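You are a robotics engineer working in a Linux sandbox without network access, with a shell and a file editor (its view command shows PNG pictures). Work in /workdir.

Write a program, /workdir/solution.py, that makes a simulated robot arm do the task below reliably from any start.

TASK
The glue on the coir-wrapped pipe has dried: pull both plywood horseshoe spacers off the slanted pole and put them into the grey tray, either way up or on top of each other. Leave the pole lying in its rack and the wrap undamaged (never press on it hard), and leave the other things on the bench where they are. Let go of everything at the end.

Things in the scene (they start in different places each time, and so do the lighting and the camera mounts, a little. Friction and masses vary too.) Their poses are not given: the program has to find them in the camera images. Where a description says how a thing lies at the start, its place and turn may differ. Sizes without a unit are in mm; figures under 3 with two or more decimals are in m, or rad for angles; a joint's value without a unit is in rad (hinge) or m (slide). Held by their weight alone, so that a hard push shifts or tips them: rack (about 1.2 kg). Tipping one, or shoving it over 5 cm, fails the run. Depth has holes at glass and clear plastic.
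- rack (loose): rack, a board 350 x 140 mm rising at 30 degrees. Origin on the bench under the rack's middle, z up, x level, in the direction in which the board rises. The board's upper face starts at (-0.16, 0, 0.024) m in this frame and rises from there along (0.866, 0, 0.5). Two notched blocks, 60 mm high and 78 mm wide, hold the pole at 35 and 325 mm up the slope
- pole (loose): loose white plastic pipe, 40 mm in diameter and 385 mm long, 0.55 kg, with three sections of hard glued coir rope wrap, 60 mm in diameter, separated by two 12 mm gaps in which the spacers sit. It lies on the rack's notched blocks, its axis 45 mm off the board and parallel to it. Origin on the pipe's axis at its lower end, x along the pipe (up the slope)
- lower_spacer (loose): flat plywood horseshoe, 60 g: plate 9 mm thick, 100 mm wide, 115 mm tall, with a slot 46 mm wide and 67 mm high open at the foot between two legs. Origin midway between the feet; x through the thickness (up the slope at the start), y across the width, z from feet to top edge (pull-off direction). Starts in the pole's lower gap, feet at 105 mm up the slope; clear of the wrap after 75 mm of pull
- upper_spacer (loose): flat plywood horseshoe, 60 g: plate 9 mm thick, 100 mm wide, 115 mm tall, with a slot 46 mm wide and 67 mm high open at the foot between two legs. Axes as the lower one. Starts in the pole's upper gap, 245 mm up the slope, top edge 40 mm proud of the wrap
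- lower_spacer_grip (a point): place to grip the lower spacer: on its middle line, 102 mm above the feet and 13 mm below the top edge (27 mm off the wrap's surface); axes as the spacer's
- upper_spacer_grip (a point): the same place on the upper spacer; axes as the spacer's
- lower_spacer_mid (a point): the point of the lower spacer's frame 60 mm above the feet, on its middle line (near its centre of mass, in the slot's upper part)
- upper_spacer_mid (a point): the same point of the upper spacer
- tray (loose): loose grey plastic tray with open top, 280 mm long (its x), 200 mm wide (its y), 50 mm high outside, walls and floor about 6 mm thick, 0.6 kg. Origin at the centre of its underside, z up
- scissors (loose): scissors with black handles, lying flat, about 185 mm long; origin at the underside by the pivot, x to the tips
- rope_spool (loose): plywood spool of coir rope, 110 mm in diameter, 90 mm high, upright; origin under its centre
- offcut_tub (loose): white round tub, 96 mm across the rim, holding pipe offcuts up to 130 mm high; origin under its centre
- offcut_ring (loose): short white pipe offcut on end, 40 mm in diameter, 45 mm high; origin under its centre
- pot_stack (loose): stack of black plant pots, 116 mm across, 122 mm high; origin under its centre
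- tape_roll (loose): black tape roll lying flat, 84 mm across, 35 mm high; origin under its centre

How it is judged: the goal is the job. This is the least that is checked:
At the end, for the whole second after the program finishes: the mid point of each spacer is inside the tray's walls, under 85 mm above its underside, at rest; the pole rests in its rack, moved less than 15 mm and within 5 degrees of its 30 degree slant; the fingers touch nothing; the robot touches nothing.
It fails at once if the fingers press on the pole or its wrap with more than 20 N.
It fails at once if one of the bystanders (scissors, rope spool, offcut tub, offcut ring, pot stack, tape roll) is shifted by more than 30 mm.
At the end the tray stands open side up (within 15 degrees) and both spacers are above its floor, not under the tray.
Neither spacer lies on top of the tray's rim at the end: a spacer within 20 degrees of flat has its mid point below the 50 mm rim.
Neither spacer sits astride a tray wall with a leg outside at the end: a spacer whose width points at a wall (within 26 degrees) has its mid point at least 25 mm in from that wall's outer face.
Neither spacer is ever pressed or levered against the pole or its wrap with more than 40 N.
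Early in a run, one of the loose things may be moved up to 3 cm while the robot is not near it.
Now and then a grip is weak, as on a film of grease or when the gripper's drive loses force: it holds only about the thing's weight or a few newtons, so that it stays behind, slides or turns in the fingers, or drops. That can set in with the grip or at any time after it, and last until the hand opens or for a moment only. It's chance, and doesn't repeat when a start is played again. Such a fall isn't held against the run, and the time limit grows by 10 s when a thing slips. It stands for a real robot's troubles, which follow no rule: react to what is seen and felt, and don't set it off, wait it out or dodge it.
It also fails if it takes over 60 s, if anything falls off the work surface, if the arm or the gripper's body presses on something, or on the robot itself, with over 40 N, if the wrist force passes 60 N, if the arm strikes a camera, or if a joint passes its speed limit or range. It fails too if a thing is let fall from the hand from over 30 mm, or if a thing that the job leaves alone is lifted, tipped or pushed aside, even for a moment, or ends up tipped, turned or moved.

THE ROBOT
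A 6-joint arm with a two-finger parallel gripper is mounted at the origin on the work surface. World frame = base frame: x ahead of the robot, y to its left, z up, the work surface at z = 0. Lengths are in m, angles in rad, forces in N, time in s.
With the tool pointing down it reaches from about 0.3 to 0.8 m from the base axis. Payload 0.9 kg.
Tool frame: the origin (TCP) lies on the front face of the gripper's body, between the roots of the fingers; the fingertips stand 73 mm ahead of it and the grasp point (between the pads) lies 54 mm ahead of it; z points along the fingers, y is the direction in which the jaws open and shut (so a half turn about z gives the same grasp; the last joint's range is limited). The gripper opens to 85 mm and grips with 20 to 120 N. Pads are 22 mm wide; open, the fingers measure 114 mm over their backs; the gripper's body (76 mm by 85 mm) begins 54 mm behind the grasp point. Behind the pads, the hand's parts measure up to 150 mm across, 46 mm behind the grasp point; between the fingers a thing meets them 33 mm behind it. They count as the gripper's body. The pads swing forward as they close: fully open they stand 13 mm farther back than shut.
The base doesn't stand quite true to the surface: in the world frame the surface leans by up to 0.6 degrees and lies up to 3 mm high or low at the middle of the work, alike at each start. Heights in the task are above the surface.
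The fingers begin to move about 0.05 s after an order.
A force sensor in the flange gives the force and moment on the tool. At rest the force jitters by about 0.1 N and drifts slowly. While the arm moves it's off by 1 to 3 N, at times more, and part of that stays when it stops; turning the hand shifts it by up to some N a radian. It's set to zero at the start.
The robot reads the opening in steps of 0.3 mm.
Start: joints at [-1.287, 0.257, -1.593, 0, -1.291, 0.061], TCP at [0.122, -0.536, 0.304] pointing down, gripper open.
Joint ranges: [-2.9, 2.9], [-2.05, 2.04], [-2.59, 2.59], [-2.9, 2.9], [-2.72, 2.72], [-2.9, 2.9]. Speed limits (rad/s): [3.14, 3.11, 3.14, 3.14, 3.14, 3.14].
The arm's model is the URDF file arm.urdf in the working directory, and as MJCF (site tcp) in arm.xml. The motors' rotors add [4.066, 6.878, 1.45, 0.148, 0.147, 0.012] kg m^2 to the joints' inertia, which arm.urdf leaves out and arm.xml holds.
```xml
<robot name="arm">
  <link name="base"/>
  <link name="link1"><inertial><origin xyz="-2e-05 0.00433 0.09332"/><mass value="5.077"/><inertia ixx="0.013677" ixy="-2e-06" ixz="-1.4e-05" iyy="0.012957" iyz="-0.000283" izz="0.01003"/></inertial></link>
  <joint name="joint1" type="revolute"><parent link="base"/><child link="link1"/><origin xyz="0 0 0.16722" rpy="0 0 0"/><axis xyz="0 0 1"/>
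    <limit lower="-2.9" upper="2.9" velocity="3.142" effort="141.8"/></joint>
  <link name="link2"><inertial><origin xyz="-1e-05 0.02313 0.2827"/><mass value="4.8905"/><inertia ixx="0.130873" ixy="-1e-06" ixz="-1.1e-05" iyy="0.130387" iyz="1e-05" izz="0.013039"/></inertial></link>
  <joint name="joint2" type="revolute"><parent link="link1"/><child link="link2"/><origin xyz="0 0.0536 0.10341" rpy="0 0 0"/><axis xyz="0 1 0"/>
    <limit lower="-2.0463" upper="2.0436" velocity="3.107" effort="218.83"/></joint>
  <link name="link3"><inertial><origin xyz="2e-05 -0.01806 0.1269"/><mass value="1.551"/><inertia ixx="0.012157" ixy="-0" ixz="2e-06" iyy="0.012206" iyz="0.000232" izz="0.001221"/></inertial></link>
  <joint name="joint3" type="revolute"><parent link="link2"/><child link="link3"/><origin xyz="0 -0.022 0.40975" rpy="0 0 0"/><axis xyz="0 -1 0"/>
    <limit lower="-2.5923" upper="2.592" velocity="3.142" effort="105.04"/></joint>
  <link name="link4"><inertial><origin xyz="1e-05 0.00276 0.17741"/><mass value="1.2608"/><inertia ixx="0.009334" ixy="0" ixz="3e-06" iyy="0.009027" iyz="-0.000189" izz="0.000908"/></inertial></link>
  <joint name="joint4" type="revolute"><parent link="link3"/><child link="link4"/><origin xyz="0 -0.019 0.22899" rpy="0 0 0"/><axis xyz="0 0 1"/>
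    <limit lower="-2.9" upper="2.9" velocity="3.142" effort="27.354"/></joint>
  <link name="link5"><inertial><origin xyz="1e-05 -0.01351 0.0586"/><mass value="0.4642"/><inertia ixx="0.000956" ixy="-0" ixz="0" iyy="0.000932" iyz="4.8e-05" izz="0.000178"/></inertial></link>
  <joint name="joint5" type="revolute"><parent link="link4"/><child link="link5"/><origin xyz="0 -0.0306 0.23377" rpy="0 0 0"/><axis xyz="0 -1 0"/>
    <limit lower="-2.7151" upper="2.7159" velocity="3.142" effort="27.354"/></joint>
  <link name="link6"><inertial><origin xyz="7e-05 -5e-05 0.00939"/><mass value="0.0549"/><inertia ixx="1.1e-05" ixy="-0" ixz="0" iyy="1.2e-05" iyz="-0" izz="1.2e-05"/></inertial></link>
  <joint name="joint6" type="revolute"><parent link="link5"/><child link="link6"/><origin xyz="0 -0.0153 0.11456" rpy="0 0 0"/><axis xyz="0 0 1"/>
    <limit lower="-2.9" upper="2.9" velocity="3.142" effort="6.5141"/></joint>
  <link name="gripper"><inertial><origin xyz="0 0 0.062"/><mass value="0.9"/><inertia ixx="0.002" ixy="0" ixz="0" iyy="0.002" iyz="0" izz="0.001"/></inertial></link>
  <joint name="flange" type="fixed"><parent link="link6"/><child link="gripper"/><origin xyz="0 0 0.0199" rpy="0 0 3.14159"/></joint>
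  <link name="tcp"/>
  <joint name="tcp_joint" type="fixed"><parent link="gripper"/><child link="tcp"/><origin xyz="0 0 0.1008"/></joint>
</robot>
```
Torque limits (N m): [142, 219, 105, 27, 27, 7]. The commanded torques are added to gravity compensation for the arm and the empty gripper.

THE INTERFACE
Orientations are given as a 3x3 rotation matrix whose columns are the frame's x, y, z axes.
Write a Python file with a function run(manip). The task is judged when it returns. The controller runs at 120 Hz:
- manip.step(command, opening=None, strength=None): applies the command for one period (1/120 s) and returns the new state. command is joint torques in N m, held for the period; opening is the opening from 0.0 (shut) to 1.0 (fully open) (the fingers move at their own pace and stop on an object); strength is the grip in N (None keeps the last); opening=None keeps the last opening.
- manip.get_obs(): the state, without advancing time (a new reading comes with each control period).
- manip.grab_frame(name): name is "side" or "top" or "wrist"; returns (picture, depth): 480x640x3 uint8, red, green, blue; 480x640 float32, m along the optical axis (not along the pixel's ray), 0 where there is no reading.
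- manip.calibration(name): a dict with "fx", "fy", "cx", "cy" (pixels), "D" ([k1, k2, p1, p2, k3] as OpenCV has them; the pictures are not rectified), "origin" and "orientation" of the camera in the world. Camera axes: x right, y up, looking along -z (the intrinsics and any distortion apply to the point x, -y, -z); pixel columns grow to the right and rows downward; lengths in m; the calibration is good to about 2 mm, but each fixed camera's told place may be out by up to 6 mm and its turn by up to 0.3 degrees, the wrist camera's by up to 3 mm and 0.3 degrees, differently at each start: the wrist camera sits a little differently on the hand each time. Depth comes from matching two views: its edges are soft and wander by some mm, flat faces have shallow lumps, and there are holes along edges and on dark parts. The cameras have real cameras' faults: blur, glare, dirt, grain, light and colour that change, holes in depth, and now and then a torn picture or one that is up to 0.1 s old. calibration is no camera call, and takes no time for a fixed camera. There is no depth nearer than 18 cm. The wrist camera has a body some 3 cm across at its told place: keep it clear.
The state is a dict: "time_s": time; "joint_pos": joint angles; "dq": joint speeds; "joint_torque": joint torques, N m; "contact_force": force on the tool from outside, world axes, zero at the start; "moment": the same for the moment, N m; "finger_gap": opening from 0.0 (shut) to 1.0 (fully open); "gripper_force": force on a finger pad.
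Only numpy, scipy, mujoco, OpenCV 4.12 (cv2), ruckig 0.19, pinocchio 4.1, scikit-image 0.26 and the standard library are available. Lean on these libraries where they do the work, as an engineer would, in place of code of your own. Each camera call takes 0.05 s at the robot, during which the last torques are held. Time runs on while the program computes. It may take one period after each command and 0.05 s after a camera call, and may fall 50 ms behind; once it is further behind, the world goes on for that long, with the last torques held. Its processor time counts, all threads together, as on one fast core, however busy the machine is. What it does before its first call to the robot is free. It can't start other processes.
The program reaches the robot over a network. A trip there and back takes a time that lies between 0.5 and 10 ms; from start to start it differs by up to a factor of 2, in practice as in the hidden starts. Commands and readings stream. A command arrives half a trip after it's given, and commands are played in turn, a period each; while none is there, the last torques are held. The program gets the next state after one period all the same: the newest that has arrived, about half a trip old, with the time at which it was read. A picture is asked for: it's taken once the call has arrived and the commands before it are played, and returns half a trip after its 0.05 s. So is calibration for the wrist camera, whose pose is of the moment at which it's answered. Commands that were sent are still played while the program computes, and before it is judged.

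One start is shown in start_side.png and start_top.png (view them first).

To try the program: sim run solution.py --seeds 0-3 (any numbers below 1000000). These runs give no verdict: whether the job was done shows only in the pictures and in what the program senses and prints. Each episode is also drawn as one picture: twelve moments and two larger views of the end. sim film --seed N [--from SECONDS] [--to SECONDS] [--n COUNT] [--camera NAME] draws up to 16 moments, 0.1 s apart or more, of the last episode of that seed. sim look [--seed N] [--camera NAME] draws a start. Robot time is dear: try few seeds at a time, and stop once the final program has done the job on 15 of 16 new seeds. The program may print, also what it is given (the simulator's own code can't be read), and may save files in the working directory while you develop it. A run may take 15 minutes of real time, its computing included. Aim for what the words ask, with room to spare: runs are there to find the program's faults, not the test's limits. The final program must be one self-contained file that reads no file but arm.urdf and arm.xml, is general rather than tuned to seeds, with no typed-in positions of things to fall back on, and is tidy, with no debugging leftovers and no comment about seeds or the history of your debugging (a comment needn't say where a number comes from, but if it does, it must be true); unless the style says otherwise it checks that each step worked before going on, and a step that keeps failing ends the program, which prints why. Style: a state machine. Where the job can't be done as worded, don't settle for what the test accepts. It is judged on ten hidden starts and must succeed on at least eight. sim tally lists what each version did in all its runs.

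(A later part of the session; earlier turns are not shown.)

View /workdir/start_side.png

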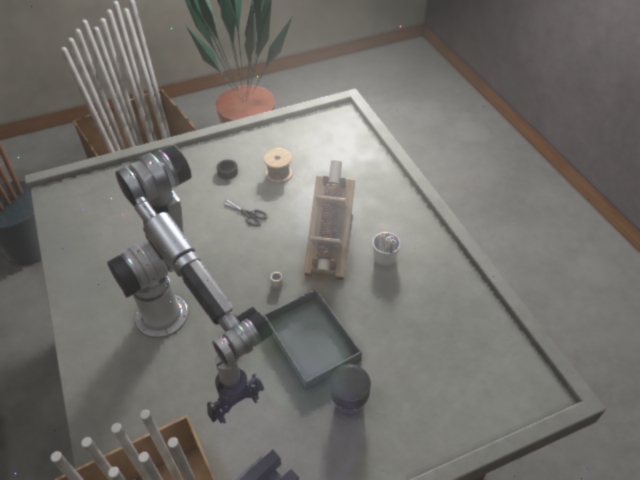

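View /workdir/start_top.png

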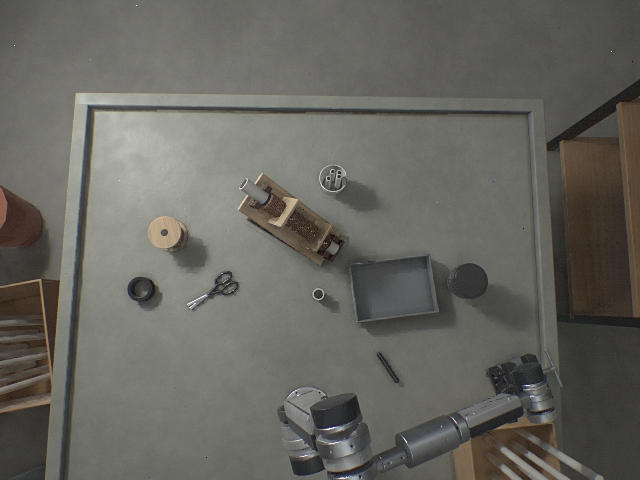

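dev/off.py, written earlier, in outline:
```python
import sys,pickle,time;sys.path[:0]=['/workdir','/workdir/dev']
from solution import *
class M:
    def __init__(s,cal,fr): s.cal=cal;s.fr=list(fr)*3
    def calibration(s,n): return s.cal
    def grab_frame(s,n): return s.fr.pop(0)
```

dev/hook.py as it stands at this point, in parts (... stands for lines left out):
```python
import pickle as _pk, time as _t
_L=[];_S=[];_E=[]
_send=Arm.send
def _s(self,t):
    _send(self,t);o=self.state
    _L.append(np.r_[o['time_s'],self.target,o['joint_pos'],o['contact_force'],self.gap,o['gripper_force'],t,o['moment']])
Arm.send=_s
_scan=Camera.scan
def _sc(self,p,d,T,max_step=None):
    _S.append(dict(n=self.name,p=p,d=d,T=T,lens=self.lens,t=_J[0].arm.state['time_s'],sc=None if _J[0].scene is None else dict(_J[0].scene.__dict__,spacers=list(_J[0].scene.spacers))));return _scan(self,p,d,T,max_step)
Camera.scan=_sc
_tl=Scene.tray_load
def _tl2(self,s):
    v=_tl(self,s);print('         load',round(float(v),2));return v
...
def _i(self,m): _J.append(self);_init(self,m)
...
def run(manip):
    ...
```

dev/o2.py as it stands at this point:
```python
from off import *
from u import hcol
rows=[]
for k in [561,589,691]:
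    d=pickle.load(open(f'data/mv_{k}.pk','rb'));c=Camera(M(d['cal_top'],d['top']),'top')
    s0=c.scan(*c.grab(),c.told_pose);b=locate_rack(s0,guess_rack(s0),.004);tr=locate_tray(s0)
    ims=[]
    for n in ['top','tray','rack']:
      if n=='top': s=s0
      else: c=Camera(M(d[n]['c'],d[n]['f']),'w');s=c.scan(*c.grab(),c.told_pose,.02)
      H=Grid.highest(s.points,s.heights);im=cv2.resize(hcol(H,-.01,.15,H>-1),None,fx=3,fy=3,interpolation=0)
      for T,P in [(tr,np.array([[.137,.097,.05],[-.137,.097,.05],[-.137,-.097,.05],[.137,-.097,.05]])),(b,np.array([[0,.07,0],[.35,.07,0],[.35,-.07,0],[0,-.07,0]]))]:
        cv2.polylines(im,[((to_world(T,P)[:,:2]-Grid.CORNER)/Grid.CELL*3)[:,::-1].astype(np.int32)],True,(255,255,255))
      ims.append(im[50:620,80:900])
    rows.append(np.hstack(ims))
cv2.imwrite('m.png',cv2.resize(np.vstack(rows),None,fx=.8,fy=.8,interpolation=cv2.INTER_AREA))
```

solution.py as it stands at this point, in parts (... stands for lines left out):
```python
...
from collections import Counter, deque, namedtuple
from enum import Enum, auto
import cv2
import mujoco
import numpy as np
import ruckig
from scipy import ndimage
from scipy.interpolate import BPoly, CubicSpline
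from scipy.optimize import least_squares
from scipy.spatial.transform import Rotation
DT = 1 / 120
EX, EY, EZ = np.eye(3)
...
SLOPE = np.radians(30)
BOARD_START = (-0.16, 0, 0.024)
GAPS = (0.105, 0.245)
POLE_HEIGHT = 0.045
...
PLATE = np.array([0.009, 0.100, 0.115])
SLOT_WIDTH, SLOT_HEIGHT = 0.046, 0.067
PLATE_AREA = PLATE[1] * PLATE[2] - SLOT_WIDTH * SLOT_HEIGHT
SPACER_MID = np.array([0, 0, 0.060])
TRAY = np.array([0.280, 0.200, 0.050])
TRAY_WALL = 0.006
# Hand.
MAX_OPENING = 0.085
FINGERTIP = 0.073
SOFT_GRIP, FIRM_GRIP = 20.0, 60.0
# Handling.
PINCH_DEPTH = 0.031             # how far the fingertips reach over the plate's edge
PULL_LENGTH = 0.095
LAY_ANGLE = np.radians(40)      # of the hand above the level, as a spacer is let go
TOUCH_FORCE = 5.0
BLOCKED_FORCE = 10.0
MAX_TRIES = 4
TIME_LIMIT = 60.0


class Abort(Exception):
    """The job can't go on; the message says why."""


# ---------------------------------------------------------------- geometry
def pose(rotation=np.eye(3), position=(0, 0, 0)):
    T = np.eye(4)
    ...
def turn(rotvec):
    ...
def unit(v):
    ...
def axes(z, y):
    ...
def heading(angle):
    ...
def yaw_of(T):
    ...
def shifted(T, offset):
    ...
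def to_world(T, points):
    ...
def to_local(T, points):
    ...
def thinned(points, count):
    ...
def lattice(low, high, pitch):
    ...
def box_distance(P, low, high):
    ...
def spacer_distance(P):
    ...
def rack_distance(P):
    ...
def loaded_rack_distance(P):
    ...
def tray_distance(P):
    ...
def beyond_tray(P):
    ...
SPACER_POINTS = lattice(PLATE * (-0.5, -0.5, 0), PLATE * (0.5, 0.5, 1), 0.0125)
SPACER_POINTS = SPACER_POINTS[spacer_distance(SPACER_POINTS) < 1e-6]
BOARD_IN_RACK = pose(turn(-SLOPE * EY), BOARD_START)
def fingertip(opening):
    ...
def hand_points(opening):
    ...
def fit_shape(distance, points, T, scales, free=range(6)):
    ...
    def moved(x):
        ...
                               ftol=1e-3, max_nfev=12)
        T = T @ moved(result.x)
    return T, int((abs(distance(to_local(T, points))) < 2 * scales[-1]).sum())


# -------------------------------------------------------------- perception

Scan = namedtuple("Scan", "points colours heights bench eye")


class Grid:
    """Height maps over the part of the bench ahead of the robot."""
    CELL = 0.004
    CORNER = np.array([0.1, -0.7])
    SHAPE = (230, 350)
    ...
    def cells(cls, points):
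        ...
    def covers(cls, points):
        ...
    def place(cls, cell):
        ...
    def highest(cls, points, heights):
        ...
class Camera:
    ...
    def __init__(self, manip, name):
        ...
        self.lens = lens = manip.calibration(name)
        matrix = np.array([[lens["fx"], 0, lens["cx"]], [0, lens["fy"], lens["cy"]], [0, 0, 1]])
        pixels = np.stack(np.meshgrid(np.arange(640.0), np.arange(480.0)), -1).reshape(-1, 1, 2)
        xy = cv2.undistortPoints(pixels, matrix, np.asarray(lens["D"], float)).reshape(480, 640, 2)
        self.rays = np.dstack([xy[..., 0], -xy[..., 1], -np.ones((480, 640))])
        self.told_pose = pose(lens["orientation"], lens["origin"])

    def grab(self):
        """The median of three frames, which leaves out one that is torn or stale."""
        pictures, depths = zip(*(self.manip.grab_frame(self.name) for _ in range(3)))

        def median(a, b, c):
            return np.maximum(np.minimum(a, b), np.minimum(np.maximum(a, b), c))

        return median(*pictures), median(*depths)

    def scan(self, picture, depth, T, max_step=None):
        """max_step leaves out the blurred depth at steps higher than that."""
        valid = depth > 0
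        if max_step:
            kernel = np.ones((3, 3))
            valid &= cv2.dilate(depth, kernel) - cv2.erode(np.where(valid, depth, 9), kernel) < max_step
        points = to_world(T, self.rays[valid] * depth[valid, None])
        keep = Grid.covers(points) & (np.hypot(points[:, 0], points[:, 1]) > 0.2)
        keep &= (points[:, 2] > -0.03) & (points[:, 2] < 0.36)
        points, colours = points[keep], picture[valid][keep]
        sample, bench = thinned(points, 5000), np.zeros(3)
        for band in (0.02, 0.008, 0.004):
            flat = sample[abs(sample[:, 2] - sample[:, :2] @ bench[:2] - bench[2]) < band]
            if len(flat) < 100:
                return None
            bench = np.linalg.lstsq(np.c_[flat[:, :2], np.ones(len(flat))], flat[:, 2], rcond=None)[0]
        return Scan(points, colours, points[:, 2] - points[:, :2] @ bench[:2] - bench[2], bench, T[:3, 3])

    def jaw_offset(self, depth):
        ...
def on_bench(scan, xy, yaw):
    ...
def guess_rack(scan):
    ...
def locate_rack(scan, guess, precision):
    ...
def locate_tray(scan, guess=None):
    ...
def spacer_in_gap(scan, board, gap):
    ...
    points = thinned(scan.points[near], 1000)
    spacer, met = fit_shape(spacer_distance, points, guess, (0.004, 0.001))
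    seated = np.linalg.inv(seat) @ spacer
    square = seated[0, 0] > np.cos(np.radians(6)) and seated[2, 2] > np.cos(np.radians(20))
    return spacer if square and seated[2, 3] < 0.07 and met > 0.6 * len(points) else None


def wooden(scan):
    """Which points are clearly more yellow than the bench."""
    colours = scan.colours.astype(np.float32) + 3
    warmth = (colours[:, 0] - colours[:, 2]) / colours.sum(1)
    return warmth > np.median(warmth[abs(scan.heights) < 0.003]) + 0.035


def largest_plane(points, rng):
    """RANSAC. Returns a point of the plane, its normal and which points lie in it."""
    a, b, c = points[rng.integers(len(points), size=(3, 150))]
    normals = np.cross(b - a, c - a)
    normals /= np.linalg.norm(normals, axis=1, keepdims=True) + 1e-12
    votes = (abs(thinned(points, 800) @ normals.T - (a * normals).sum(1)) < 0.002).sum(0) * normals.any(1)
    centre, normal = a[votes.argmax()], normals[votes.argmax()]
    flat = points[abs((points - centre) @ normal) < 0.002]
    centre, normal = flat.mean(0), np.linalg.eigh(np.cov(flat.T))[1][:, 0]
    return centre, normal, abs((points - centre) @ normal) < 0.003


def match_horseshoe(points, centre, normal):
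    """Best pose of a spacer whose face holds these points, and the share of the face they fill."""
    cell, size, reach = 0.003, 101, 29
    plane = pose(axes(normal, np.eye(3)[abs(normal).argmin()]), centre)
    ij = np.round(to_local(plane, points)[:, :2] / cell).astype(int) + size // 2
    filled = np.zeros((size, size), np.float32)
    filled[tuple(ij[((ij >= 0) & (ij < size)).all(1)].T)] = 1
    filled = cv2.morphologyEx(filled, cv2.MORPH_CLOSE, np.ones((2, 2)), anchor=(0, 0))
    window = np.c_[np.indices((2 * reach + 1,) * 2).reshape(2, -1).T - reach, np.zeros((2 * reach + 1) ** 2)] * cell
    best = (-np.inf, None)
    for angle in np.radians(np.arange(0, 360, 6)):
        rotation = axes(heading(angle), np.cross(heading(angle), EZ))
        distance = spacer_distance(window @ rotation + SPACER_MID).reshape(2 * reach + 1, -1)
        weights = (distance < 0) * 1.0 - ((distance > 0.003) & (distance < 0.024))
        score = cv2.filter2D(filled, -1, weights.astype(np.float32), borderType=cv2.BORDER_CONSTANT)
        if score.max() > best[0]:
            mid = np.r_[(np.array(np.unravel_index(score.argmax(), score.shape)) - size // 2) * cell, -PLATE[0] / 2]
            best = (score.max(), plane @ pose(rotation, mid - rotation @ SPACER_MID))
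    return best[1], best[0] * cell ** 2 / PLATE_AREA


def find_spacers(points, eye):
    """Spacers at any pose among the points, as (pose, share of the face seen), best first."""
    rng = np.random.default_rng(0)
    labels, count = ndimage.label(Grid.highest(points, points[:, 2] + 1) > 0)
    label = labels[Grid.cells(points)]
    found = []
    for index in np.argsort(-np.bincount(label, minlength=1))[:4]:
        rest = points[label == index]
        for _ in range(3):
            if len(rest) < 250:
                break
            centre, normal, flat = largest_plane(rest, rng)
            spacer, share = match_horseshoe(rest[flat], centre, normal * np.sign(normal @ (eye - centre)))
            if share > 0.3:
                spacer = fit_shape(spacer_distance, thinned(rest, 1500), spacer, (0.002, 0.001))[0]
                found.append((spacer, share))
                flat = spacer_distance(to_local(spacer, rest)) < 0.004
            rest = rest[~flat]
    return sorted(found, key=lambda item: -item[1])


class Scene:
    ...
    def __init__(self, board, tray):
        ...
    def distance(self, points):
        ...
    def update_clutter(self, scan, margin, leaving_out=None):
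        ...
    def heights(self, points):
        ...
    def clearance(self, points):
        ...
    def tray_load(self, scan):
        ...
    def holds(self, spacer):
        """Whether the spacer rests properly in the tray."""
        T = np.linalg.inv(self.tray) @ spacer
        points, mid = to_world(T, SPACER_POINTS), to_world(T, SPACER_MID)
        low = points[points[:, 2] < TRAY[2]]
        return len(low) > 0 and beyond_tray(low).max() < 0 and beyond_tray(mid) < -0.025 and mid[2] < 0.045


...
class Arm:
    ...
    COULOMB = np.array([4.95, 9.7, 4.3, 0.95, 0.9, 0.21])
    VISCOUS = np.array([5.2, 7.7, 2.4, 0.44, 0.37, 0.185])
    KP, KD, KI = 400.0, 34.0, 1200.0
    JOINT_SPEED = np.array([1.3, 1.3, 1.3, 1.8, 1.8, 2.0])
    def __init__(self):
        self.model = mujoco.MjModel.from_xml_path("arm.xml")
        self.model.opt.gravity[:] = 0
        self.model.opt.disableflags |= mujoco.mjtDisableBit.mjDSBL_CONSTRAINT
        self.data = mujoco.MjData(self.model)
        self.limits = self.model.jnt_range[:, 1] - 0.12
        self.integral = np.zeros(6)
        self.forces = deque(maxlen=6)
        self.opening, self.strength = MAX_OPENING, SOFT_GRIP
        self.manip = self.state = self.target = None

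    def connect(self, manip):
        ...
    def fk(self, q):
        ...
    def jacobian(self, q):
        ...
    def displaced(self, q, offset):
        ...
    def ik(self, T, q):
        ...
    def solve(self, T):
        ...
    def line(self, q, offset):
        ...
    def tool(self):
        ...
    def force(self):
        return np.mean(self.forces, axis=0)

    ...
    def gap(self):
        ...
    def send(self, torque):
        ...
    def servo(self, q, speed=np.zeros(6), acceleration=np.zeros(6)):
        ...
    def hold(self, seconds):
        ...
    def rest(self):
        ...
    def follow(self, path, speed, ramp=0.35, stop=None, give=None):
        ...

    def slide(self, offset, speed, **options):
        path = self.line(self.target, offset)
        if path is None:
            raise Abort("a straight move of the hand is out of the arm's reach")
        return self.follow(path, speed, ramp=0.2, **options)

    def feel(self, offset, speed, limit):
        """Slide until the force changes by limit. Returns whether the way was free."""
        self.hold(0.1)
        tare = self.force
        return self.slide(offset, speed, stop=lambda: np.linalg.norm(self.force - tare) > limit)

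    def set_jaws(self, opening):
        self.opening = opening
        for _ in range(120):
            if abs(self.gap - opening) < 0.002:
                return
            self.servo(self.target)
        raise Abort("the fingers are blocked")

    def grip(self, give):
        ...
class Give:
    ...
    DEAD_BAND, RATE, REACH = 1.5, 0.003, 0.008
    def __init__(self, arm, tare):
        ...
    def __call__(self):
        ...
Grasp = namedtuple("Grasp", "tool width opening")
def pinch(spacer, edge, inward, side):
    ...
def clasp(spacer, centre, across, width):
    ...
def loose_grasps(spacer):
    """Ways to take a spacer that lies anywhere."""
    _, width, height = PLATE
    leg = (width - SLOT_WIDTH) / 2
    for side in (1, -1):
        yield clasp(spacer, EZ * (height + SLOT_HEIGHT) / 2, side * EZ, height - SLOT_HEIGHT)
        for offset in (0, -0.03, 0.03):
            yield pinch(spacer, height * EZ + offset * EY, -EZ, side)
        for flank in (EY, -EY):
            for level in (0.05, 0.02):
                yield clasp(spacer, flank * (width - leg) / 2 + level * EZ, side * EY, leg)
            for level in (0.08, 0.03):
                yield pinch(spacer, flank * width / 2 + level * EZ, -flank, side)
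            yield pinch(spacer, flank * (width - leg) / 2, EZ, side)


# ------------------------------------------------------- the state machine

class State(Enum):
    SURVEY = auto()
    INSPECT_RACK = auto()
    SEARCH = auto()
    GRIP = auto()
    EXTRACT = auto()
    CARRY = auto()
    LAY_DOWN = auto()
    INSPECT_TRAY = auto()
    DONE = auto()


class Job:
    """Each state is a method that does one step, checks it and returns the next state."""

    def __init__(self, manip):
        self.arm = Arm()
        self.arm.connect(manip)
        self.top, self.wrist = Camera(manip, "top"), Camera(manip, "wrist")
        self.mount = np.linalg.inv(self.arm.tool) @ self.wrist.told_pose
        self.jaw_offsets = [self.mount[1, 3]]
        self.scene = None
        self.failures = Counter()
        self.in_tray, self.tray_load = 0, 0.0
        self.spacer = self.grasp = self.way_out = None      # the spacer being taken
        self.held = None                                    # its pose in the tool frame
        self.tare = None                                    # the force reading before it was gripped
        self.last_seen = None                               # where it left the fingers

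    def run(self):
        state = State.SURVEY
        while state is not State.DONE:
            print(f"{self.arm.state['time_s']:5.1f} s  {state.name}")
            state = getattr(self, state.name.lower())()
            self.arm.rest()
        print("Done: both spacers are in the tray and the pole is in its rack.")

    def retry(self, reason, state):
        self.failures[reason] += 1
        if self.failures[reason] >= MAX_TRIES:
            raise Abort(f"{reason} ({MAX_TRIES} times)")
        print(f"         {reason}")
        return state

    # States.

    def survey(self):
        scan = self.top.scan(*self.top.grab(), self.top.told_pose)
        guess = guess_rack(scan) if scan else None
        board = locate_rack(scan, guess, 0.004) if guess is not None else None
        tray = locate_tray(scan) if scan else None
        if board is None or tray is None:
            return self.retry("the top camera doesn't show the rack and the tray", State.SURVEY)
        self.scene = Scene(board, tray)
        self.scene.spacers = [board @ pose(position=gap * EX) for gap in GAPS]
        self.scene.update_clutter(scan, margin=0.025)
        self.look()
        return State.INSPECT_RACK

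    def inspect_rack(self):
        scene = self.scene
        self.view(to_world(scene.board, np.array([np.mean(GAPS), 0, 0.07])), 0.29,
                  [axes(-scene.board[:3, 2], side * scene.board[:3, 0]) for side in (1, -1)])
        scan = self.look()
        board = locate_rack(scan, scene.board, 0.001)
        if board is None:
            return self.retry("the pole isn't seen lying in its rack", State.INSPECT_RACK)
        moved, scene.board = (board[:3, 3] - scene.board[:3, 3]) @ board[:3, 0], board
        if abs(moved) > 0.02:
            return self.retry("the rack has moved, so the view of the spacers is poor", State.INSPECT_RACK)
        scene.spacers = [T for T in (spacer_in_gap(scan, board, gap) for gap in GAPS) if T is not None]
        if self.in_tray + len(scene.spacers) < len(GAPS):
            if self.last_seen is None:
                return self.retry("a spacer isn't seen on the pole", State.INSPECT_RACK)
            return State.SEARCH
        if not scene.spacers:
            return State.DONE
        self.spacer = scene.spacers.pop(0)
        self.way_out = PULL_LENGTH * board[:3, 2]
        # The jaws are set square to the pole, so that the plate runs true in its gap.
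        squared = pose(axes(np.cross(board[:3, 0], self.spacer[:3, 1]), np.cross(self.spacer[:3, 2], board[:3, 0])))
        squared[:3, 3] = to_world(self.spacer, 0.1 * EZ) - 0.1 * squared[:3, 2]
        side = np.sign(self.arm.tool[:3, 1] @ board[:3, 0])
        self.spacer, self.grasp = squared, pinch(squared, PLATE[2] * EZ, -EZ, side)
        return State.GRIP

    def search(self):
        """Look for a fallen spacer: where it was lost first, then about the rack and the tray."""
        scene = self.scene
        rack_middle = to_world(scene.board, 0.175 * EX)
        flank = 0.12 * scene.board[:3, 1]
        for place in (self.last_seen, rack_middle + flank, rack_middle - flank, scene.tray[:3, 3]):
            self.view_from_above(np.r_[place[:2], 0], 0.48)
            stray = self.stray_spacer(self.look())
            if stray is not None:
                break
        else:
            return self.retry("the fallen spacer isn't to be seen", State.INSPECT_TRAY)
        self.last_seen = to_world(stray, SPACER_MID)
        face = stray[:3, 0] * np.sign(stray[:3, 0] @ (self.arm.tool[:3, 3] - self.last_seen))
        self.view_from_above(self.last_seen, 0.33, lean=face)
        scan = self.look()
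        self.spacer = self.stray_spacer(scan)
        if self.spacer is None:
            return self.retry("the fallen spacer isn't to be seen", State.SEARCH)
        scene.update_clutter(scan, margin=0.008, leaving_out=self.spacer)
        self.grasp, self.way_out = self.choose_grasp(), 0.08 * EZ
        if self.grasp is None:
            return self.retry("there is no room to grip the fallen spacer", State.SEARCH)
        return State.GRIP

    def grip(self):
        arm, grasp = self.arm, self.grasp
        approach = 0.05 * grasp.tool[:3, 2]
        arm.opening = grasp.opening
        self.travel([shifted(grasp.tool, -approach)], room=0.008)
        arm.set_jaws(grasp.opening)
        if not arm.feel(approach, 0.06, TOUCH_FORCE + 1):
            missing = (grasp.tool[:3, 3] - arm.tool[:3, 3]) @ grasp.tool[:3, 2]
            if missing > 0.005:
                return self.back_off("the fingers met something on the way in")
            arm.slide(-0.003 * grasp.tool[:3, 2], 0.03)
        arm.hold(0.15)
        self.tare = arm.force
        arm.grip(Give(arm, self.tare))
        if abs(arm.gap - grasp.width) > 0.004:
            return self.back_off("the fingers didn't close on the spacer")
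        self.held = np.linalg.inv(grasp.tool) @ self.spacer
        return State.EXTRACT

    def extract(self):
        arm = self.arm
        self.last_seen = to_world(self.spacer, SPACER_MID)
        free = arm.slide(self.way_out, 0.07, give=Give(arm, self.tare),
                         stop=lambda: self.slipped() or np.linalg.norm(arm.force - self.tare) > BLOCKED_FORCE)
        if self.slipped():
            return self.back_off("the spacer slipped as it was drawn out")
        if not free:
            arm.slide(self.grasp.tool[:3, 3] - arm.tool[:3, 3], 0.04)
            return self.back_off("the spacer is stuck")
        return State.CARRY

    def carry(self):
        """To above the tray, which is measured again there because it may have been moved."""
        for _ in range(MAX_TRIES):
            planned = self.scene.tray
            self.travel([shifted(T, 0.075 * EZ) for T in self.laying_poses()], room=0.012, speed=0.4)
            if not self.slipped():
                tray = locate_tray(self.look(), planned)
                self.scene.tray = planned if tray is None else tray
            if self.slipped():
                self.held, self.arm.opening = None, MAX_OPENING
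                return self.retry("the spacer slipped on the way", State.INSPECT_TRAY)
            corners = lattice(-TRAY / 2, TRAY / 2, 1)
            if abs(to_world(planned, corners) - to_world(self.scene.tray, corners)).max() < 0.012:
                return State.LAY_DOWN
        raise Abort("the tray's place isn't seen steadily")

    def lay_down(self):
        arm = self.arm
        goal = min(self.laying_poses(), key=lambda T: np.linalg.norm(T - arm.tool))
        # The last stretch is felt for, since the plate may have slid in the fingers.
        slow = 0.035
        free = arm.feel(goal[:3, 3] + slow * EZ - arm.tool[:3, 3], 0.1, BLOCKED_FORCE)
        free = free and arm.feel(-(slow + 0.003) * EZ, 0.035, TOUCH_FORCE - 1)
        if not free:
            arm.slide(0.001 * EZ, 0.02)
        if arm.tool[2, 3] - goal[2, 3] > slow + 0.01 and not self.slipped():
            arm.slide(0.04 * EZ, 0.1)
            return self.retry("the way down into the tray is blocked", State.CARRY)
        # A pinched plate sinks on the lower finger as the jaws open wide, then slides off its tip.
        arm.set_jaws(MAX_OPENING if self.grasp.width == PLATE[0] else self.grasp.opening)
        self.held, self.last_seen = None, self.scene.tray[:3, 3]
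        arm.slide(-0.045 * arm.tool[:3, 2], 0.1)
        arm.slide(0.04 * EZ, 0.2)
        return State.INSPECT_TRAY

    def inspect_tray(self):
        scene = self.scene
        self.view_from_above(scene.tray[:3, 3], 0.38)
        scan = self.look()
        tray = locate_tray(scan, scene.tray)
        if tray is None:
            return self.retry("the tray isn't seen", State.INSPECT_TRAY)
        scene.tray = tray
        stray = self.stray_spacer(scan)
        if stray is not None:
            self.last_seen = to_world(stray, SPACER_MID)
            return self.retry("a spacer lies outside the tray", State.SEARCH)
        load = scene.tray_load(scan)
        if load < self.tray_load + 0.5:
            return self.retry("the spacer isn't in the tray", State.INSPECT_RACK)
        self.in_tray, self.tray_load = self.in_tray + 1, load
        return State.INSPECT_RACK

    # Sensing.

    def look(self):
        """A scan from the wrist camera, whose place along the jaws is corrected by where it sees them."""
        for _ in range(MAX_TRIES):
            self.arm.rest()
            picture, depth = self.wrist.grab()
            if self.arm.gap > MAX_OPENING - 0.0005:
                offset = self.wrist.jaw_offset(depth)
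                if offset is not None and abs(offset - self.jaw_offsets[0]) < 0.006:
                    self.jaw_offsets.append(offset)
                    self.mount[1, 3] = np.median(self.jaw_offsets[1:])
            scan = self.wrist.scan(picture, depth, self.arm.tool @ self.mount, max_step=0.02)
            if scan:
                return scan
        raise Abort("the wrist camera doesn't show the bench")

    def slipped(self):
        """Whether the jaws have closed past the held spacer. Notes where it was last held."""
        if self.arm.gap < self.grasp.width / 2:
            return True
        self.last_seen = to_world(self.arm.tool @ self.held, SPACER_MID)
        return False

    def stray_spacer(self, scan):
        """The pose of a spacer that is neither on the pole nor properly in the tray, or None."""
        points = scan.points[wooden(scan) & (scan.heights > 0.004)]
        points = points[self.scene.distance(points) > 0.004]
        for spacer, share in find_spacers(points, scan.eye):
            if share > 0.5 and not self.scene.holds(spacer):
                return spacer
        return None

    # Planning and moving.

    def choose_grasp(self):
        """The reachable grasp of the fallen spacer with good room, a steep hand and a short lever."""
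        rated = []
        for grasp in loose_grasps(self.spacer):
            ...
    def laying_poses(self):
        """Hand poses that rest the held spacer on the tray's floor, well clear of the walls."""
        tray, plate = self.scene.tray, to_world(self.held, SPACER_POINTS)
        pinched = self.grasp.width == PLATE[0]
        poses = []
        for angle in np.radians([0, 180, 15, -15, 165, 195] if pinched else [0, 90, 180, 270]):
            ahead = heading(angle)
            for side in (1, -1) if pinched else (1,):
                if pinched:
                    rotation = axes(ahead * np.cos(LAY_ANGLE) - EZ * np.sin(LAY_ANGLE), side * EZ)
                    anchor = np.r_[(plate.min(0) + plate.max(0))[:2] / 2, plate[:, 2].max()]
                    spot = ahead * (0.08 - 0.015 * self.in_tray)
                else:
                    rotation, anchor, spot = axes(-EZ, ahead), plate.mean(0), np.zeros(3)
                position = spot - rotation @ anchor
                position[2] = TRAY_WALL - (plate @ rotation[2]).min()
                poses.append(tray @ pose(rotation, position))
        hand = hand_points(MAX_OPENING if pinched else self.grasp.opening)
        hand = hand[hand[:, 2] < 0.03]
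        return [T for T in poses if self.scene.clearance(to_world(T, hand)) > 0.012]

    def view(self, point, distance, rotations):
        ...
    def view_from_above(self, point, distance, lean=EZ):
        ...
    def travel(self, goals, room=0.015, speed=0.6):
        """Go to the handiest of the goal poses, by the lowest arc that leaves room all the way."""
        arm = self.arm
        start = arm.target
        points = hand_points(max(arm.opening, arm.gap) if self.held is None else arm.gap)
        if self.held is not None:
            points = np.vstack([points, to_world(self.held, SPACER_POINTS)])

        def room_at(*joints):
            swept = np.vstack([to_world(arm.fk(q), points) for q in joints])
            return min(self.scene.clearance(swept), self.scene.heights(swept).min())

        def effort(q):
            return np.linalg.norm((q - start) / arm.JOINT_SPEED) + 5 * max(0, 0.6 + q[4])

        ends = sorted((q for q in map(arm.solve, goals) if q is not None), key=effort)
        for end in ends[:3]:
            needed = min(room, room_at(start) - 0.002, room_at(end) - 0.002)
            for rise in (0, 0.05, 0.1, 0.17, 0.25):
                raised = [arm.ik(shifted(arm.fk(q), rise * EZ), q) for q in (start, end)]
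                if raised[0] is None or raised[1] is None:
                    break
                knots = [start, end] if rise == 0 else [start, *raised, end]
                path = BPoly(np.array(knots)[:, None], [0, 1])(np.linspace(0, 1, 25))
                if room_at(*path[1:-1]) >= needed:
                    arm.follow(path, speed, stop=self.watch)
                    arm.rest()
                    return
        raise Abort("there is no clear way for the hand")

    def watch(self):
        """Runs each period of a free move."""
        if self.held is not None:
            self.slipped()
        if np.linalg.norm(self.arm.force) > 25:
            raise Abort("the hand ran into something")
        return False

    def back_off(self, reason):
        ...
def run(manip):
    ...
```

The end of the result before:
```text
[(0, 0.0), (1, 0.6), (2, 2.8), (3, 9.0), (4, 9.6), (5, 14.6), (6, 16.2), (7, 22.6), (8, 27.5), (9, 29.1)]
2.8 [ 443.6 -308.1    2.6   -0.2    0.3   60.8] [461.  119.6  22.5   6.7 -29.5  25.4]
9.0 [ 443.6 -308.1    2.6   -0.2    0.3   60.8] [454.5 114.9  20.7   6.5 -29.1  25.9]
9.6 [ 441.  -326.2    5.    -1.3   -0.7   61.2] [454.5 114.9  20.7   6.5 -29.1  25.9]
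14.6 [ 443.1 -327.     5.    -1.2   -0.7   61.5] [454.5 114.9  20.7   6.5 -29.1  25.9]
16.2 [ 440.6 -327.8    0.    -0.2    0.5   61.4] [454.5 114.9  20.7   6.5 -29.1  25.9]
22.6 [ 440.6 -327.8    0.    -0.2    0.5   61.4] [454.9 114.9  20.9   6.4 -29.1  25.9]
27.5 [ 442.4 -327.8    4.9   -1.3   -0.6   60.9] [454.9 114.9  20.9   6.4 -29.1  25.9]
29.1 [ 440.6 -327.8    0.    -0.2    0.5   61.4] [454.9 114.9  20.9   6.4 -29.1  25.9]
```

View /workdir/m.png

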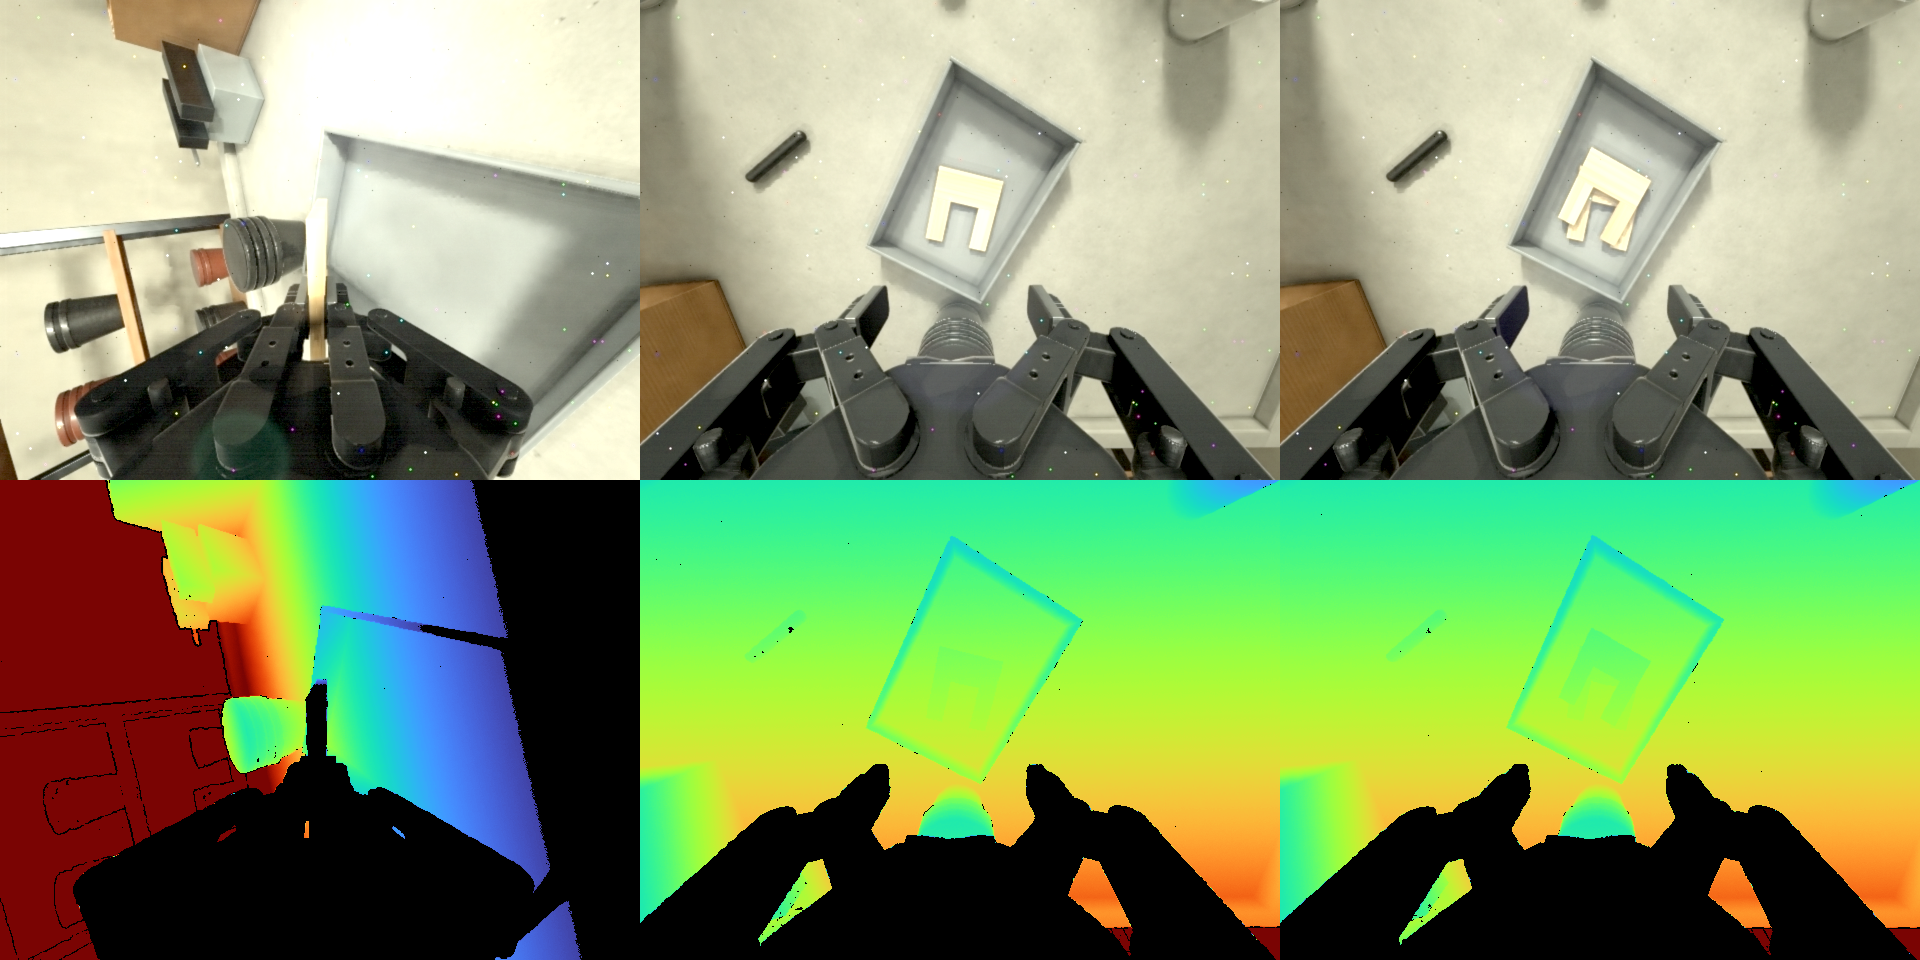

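```bash
cd /workdir; cat > dev/ed.py <<'E'
class Ed:
    def __enter__(s): s.s=open('/workdir/solution.py').read(); return s
    def __exit__(s,e,*a):
        if e is None: open('/workdir/solution.py','w').write(s.s)
    def rep(s,a,b):
        assert s.s.count(a)==1,(s.s.count(a),a); s.s=s.s.replace(a,b)
    def cut(s,a,b,new):
        assert s.s.count(a)==1,(s.s.count(a),a); i=s.s.index(a); j=s.s.index(b,i); s.s=s.s[:i]+new+s.s[j:]
E
python - <<'E'
import sys;sys.path.insert(0,'dev')
from ed import Ed
with Ed() as e:
    e.rep("PULL_LENGTH = 0.095\nLAY_ANGLE = np.radians(40) ","PULL_LENGTH = 0.112             # clear of the wrap even if the plate slides to the fingertips\nLAY_ANGLE = np.radians(37) ")
    e.rep("TIME_LIMIT = 60.0\n","")
    e.rep('"points colours heights bench eye"','"points heights bench eye"')
    e.cut("    def grab(self):","        valid = depth > 0",'''    def grab(self):
        """The median of three depth frames, which leaves out one that is torn or stale."""
        a, b, c = (self.manip.grab_frame(self.name)[1] for _ in range(3))
        return np.maximum(np.minimum(a, b), np.minimum(np.maximum(a, b), c))

    def scan(self, depth, T, max_step=None, tray=None):
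        """Returns None if the bench isn't seen.

        max_step leaves out the blurred depth at steps higher than that;
        the tray's pose, if given, keeps its floor from being taken for the bench.
        """
''')
    e.rep('''        points, colours = points[keep], picture[valid][keep]
        sample, bench = thinned(points, 5000), np.zeros(3)
''','''        points = points[keep]
        sample, bench = thinned(points, 5000), np.zeros(3)
        if tray is not None:
            sample = sample[beyond_tray(to_local(tray, sample)) > 0.03]
''')
    e.rep("Scan(points, colours, ","Scan(points, ")
    e.cut("def wooden(scan)","def largest_plane","")
    e.rep("self.top.scan(*self.top.grab(), ","self.top.scan(self.top.grab(), ")
    e.rep("picture, depth = self.wrist.grab()","depth = self.wrist.grab()")
    e.rep("self.wrist.scan(picture, depth, self.arm.tool @ self.mount, max_step=0.02)","self.wrist.scan(depth, self.arm.tool @ self.mount, 0.02, self.scene.tray)")
    e.rep("        self.look()\n        return State.INSPECT_RACK","        return State.INSPECT_RACK")
    # shape-only spacer search
    e.cut("def match_horseshoe","def find_spacers",'''def horseshoe_templates(cell, reach=29):
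    """For each turn in the plane: the spacer's axes, and weights for wood on it, beside it and in its slot."""
    window = np.pad(np.indices((2 * reach + 1,) * 2).reshape(2, -1).T - reach, ((0, 0), (0, 1))) * cell
    for angle in np.radians(np.arange(0, 360, 6)):
        rotation = axes(heading(angle), np.cross(heading(angle), EZ))
        local = window @ rotation + SPACER_MID
        distance = spacer_distance(local)
        slot = (abs(local[:, 1]) < SLOT_WIDTH / 2) & (local[:, 2] > 0) & (local[:, 2] < SLOT_HEIGHT)
        weights = (distance < 0) - ((distance > 0.003) & (distance < 0.024)) * (1.0 + 2 * slot)
        yield rotation, weights.reshape(2 * reach + 1, -1).astype(np.float32)


TEMPLATE_CELL = 0.003
TEMPLATES = list(horseshoe_templates(TEMPLATE_CELL))


def match_horseshoe(points, centre, normal):
    """Best pose of a spacer whose face holds these points, and the share of the face they fill."""
    cell, size = TEMPLATE_CELL, 101
    plane = pose(axes(normal, np.eye(3)[abs(normal).argmin()]), centre)
    ij = np.round(to_local(plane, points)[:, :2] / cell).astype(int) + size // 2
    filled = np.zeros((size, size), np.float32)
    filled[tuple(ij[((ij >= 0) & (ij < size)).all(1)].T)] = 1
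    filled = cv2.morphologyEx(filled, cv2.MORPH_CLOSE, np.ones((3, 3)))
    best, spacer = 0, None
    if filled.sum() * cell ** 2 > LEAST_SHARE * PLATE_AREA:
        for rotation, weights in TEMPLATES:
            score = cv2.filter2D(filled, -1, weights, borderType=cv2.BORDER_CONSTANT)
            if score.max() > best:
                mid = np.r_[(np.array(np.unravel_index(score.argmax(), score.shape)) - size // 2) * cell, -PLATE[0] / 2]
                best, spacer = score.max(), plane @ pose(rotation, mid - rotation @ SPACER_MID)
    return spacer, best * cell ** 2 / PLATE_AREA


''')
    e.rep("minlength=1))[:4]","minlength=1))[:8]")
    e.rep("if share > 0.3:","if share > LEAST_SHARE:")
    e.rep("labels, count = ndimage.label(Grid.highest(points, points[:, 2] + 1) > 0)","labels, _ = ndimage.label(Grid.highest(points, points[:, 2] + 1) > 0)")
    e.rep("TOUCH_FORCE = 5.0","LEAST_SHARE = 0.5               # of a fallen spacer's face that must be seen\nTOUCH_FORCE = 5.0")
    e.cut("    def stray_spacer","    # Planning and moving",'''    def stray_spacer(self, scan, around, radius):
        """The pose of a spacer near there that is neither on the pole nor properly in the tray, or None."""
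        points = scan.points[(scan.heights > 0.004) & (np.linalg.norm(scan.points[:, :2] - around[:2], axis=1) < radius)]
        points = points[self.scene.distance(points) > 0.004]
        return next((T for T, _ in find_spacers(points, scan.eye) if not self.scene.holds(T)), None)

''')
    e.rep("self.stray_spacer(self.look())","self.stray_spacer(self.look(), place, 0.4)")
    e.rep("self.spacer = self.stray_spacer(scan)","self.spacer = self.stray_spacer(scan, self.last_seen, 0.12)")
    e.rep("stray = self.stray_spacer(scan)","stray = self.stray_spacer(scan, tray[:3, 3], 0.28)")
    e.rep("return len(low) > 0 and beyond_tray(low).max() < 0 and beyond_tray(mid) < -0.025 and mid[2] < 0.045",
          "return points[:, 2].min() < 0.022 and beyond_tray(low).max() < 0 and beyond_tray(mid) < -0.025")
    e.rep("        self.in_tray, self.tray_load = self.in_tray + 1, load\n","""        self.in_tray, self.tray_load = self.in_tray + 1, load
        inside = beyond_tray(to_local(tray, scan.points)) < 0
        scene.update_clutter(scan._replace(points=scan.points[inside], heights=scan.heights[inside]), margin=0.006)
""")
    # force guard against a drifting offset
    e.rep("deque(maxlen=6)","deque(maxlen=30)")
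    e.rep('''        return np.mean(self.forces, axis=0)
''','''        return np.mean(list(self.forces)[-6:], axis=0)

    @property
    def jolt(self):
        """The change in force over the last quarter second; the sensor's offset wanders as the hand turns."""
        return np.linalg.norm(self.force - np.mean(list(self.forces)[:6], axis=0))
''')
    e.rep("if np.linalg.norm(self.arm.force) > 25:","if self.arm.jolt > 22:")
    e.cut("    def feel(self","    def set_jaws",'''    def feel(self, offset, speed, limit, expected=0.0):
        """Slide until the force changes by limit. Returns whether the way was free.

        A touch farther than expected from the end may be the sensor's noise: it counts if it is felt again.
        """
        goal, touched_at = self.fk(self.target)[:3, 3] + offset, np.inf
        while True:
            self.hold(0.1)
            tare = self.force
            if self.slide(goal - self.fk(self.target)[:3, 3], speed,
                          stop=lambda: np.linalg.norm(self.force - tare) > limit):
                return True
            left = np.linalg.norm(goal - self.tool[:3, 3])
            if left < expected or left > touched_at - 0.003:
                return False
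            touched_at = left
            self.slide(-0.003 * unit(offset), 0.05)

''')
    e.rep("arm.feel(approach, 0.06, TOUCH_FORCE + 1)","arm.feel(approach, 0.06, TOUCH_FORCE, expected=0.005)")
    e.rep("arm.slide(self.way_out, 0.07,","arm.slide(self.way_out, 0.08,")
    e.cut("        # The last stretch is felt","        if not free:\n            arm.slide(0.001",'''        # The last stretch is felt for, since the plate may have slid in the fingers.
        slow, beyond = 0.03, 0.006
        free = arm.feel(goal[:3, 3] + slow * EZ - arm.tool[:3, 3], 0.1, BLOCKED_FORCE)
        free = free and arm.feel(-(slow + beyond) * EZ, 0.035, TOUCH_FORCE,
                                 expected=beyond + 0.005 + PLATE[0] * self.in_tray)
''')
    e.rep("> slow + 0.01 and not","> slow + 0.003 and not")
    e.rep("arm.slide(-0.045 * arm.tool[:3, 2], 0.1)","arm.slide(-WITHDRAWAL * arm.tool[:3, 2], 0.1)")
    e.rep("LEAST_SHARE = 0.5 ","WITHDRAWAL = 0.04               # of the open hand from a spacer that it has let go\nLEAST_SHARE = 0.5 ")
    e.rep('''        return [T for T in poses if self.scene.clearance(to_world(T, hand)) > 0.012]
''','''        hand = np.vstack([hand, hand - WITHDRAWAL * EZ])
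        poses = [T for T in poses if self.scene.clearance(to_world(T, hand)) > 0.01 and self.arm.solve(T) is not None]
        if not poses:
            raise Abort("there is no room to lay the spacer in the tray")
        return poses
''')
    e.rep("            points = np.vstack([points, to_world(self.held, SPACER_POINTS)])","""            plate = to_world(self.held, SPACER_POINTS)
            points = np.vstack([points, plate, plate + 0.025 * EZ])     # the plate may have slid forward""")
    e.rep("+ 5 * max(0, 0.6 + q[4])","+ 5 * max(0, 0.6 + q[4]) + max(0, abs(q[5]) - 1.8)")
E
python - <<'E'
s=open('/workdir/dev/hook.py').read()
s=s.replace("def _sc(self,p,d,T,max_step=None):","_g=Camera.grab\ndef _sc(self,d,T,*a):").replace("p=p,","").replace("_scan(self,p,d,T,max_step)","_scan(self,d,T,*a)")
s+='''
_lt=locate_tray
def locate_tray(s,g=None):
    T=_lt(s,g)
    if g is not None: print('         tray',None if T is None else np.round((T[:3,3]-g[:3,3])*1000,1))
    return T
_fs=find_spacers
def find_spacers(p,e):
    r=_fs(p,e)
    print('         found',[(np.round(to_world(T,SPACER_MID),3).tolist(),round(float(T[2,0]),2),round(float(s),2)) for T,s in r]);return r
_feel=Arm.feel
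def _f(self,o,*a,**k):
    g=self.fk(self.target)[:3,3]+o;r=_feel(self,o,*a,**k)
    if not r: print('         touch, left',round(np.linalg.norm(g-self.tool[:3,3])*1000,1))
    return r
Arm.feel=_f
'''
open('/workdir/dev/hook.py','w').write(s)
E
cat > dev/reach.py <<'E'
from off import *
rng=np.random.default_rng(0);bad=0;Q=[]
J=Job.__new__(Job);A=J.arm=Arm();A.state=dict(finger_gap=.1);A.opening=0
A.rest=lambda:None
def fol(path,*a,**k): A.target=path[-1];Q.append(path)
A.follow=fol
for i in range(300):
    board=pose(turn(rng.uniform(.3,1.1)*EZ),(rng.uniform(.52,.7),rng.uniform(.05,.33),0))@BOARD_IN_RACK
    tray=pose(turn(rng.uniform(0,np.pi)*EZ),(rng.uniform(.34,.65),rng.uniform(-.42,-.19),0))
    J.scene=Scene(board,tray);J.in_tray=k=i%2;J.spacer=board@pose(position=GAPS[k]*EX);J.scene.spacers=[board@pose(position=GAPS[1]*EX)][k:]
    J.grasp=pinch(J.spacer,PLATE[2]*EZ,-EZ,-1);J.held=np.linalg.inv(J.grasp.tool)@J.spacer
    try:
        q=A.solve(J.grasp.tool);assert q is not None,'grasp';A.target=A.line(q,PULL_LENGTH*board[:3,2])[-1]
        P=J.laying_poses();J.travel([shifted(T,.075*EZ) for T in P],room=.012)
        p=A.line(A.target,-.081*EZ);assert p is not None,'down';p=A.line(p[-1],-.04*A.fk(p[-1])[:3,2]);assert p is not None,'back';assert A.line(p[-1],.04*EZ) is not None,'up'
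    except (Abort,AssertionError) as e: bad+=1;print(e,desc(tray),desc(board))
print(bad);Q=np.vstack(Q);print(Q.min(0),Q.max(0))
E
python dev/reach.py
cat > dev/fs.py <<'E'
from off import *
import solution
solution.LEAST_SHARE=.25
d=pickle.load(open('/workdir/data/r_647.pk','rb'))
for s in d['S'][1:]:
    c=Camera(M(s['lens'],[]),'w');sc=Scene(s['sc']['board'],s['sc']['tray']);sc.spacers=s['sc']['spacers'];x=c.scan(s['d'],s['T'],.02,sc.tray)
    t=time.time();p=x.points[x.heights>.004];p=p[sc.distance(p)>.004]
    print(round(s['t'],1),x.bench,[(to_world(T,SPACER_MID).round(3).tolist(),round(float(v),2),bool(sc.holds(T))) for T,v in find_spacers(p,x.eye)],round(time.time()-t,2))
for k in [561,589,691]:
    d=pickle.load(open(f'data/mv_{k}.pk','rb'));c=Camera(M(d['cal_top'],d['top']),'top')
    s=c.scan(c.grab(),c.told_pose);sc=Scene(locate_rack(s,guess_rack(s),.004),locate_tray(s))
    for n in ['tray','rack']:
      c=Camera(M(d[n]['c'],d[n]['f']),'w');x=c.scan(c.grab(),c.told_pose,.02,sc.tray);t=time.time();p=x.points[x.heights>.004];p=p[sc.distance(p)>.004]
      print(k,n,[(to_world(T,SPACER_MID).round(3).tolist(),round(float(v),2)) for T,v in find_spacers(p,x.eye)],round(time.time()-t,2))
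E
python dev/fs.py
```

```text
there is no room to lay the spacer in the tray [ 644.2 -199.8    0.     0.     0.   155.5] [613.5 -84.   24.   15.6 -27.2  58.3]
back [ 491.5 -192.6    0.     0.     0.   145.5] [475.2  46.7  24.    5.6 -29.6  20.9]
there is no clear way for the hand [ 402.3 -400.5    0.     0.     0.   133.9] [500.3 160.9  24.   14.5 -27.6  54. ]
back [ 575.6 -367.4    0.     0.     0.    11.6] [487.2 267.9  24.    5.1 -29.7  19. ]
back [ 479.  -197.     0.     0.     0.   140.6] [412.4 242.9  24.    5.9 -29.6  22.1]
5
[-1.174  -0.6002 -2.4658 -2.3314 -2.1661 -1.0346] [ 0.7483  1.212  -0.6134  1.6726 -0.343   2.1721]
0.6 [ 0.0034 -0.0037 -0.0006] [([0.381, -0.592, 0.061], 0.48, False), ([0.56, -0.293, 0.005], 0.42, False), ([0.141, -0.681, 0.138], 0.35, False), ([0.117, -0.665, 0.088], 0.34, False), ([0.451, -0.57, 0.122], 0.3, False), ([0.409, -0.571, 0.125], 0.27, False)] 0.43
2.8 [-0.0042 -0.0099  0.0004] [([0.619, 0.197, 0.194], 0.74, False), ([0.551, 0.469, 0.079], 0.47, False), ([0.726, -0.039, 0.037], 0.39, False), ([0.518, 0.448, 0.018], 0.31, False), ([0.559, 0.457, -0.003], 0.28, False)] 0.4
9.0 [-0.0015 -0.011  -0.003 ] [([0.442, -0.513, 0.071], 0.46, False), ([0.34, -0.429, -0.004], 0.46, False), ([0.16, -0.654, 0.067], 0.45, False), ([0.147, -0.638, 0.088], 0.42, False), ([0.15, -0.61, 0.044], 0.4, False), ([0.431, -0.507, 0.073], 0.33, False)] 0.46
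9.6 [-0.0017 -0.0113 -0.0031] [([0.16, -0.654, 0.067], 0.45, False), ([0.148, -0.637, 0.089], 0.43, False), ([0.449, -0.514, 0.077], 0.42, False), ([0.15, -0.61, 0.043], 0.4, False), ([0.421, -0.564, 0.121], 0.29, False), ([0.457, -0.583, 0.121], 0.27, False)] 0.42
14.6 [-0.0055 -0.0079 -0.0001] [([0.434, -0.349, 0.011], 0.78, True), ([0.394, -0.521, 0.066], 0.4, False), ([0.7, -0.098, 0.039], 0.38, False), ([0.157, -0.65, 0.085], 0.3, False)] 0.28
16.2 [-0.0045 -0.0099  0.0005] [([0.551, 0.469, 0.079], 0.45, False), ([0.724, -0.039, 0.037], 0.38, False), ([0.521, 0.44, 0.029], 0.35, False)] 0.27
22.6 [-0.0028 -0.0108 -0.0024] [([0.436, -0.349, 0.011], 0.99, True), ([0.16, -0.654, 0.067], 0.46, False), ([0.383, -0.529, 0.075], 0.45, False), ([0.147, -0.637, 0.15], 0.41, False), ([0.15, -0.61, 0.043], 0.39, False), ([0.443, -0.563, 0.121], 0.38, False)] 0.42
27.5 [-0.0056 -0.0078 -0.0001] [([0.434, -0.333, 0.02], 0.97, True), ([0.457, -0.524, 0.064], 0.42, False), ([0.701, -0.099, 0.038], 0.37, False), ([0.157, -0.651, 0.083], 0.29, False)] 0.27
29.1 [-0.0044 -0.0099  0.0005] [([0.551, 0.469, 0.079], 0.46, False), ([0.738, -0.033, 0.052], 0.39, False), ([0.518, 0.448, 0.038], 0.34, False)] 0.27
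561 tray [([0.391, -0.527, 0.058], 0.5), ([0.477, 0.18, 0.117], 0.47), ([0.159, -0.652, 0.06], 0.46), ([0.434, -0.554, 0.119], 0.44), ([0.54, 0.131, 0.049], 0.43), ([0.325, -0.074, 0.056], 0.4), ([0.489, -0.299, -0.006], 0.37), ([0.237, -0.137, -0.007], 0.32), ([0.438, 0.129, 0.103], 0.3), ([0.153, -0.606, 0.026], 0.27), ([0.365, 0.32, 0.0], 0.26), ([0.428, -0.517, 0.041], 0.25)] 0.75
561 rack [([0.474, 0.175, 0.125], 0.64), ([0.541, 0.211, 0.131], 0.44), ([0.59, 0.296, 0.209], 0.26)] 0.25
589 tray [([0.159, -0.653, 0.067], 0.55), ([0.52, 0.025, 0.111], 0.45), ([0.52, -0.418, -0.004], 0.45), ([0.555, -0.317, -0.004], 0.45), ([0.684, -0.079, 0.041], 0.43), ([0.319, -0.405, 0.007], 0.38), ([0.356, -0.299, 0.007], 0.38), ([0.353, -0.481, 0.06], 0.34), ([0.144, -0.674, 0.137], 0.33), ([0.367, 0.354, 0.002], 0.27), ([0.409, -0.538, 0.07], 0.26), ([0.59, 0.073, 0.013], 0.26), ([0.492, -0.47, 0.0], 0.26)] 0.92
589 rack [([0.512, 0.018, 0.126], 0.71), ([0.596, 0.105, 0.196], 0.69), ([0.427, -0.216, 0.058], 0.52), ([0.524, -0.25, 0.058], 0.45), ([0.686, -0.047, 0.039], 0.41), ([0.719, -0.102, 0.079], 0.31)] 0.4
691 tray [([0.585, 0.039, 0.111], 0.48), ([0.729, -0.14, 0.037], 0.47), ([0.156, -0.652, 0.065], 0.46), ([0.566, -0.218, -0.007], 0.46), ([0.629, -0.282, -0.007], 0.45), ([0.373, -0.417, 0.06], 0.38), ([0.415, -0.543, 0.06], 0.33), ([0.451, -0.495, 0.004], 0.33), ([0.717, 0.019, 0.009], 0.31), ([0.184, -0.669, 0.133], 0.28)] 0.84
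691 rack [([0.572, 0.046, 0.124], 0.76), ([0.558, -0.212, 0.055], 0.53), ([0.679, 0.105, 0.194], 0.48), ([0.741, -0.096, 0.04], 0.41), ([0.37, 0.327, -0.0], 0.3), ([0.814, -0.131, 0.07], 0.25)] 0.46
```

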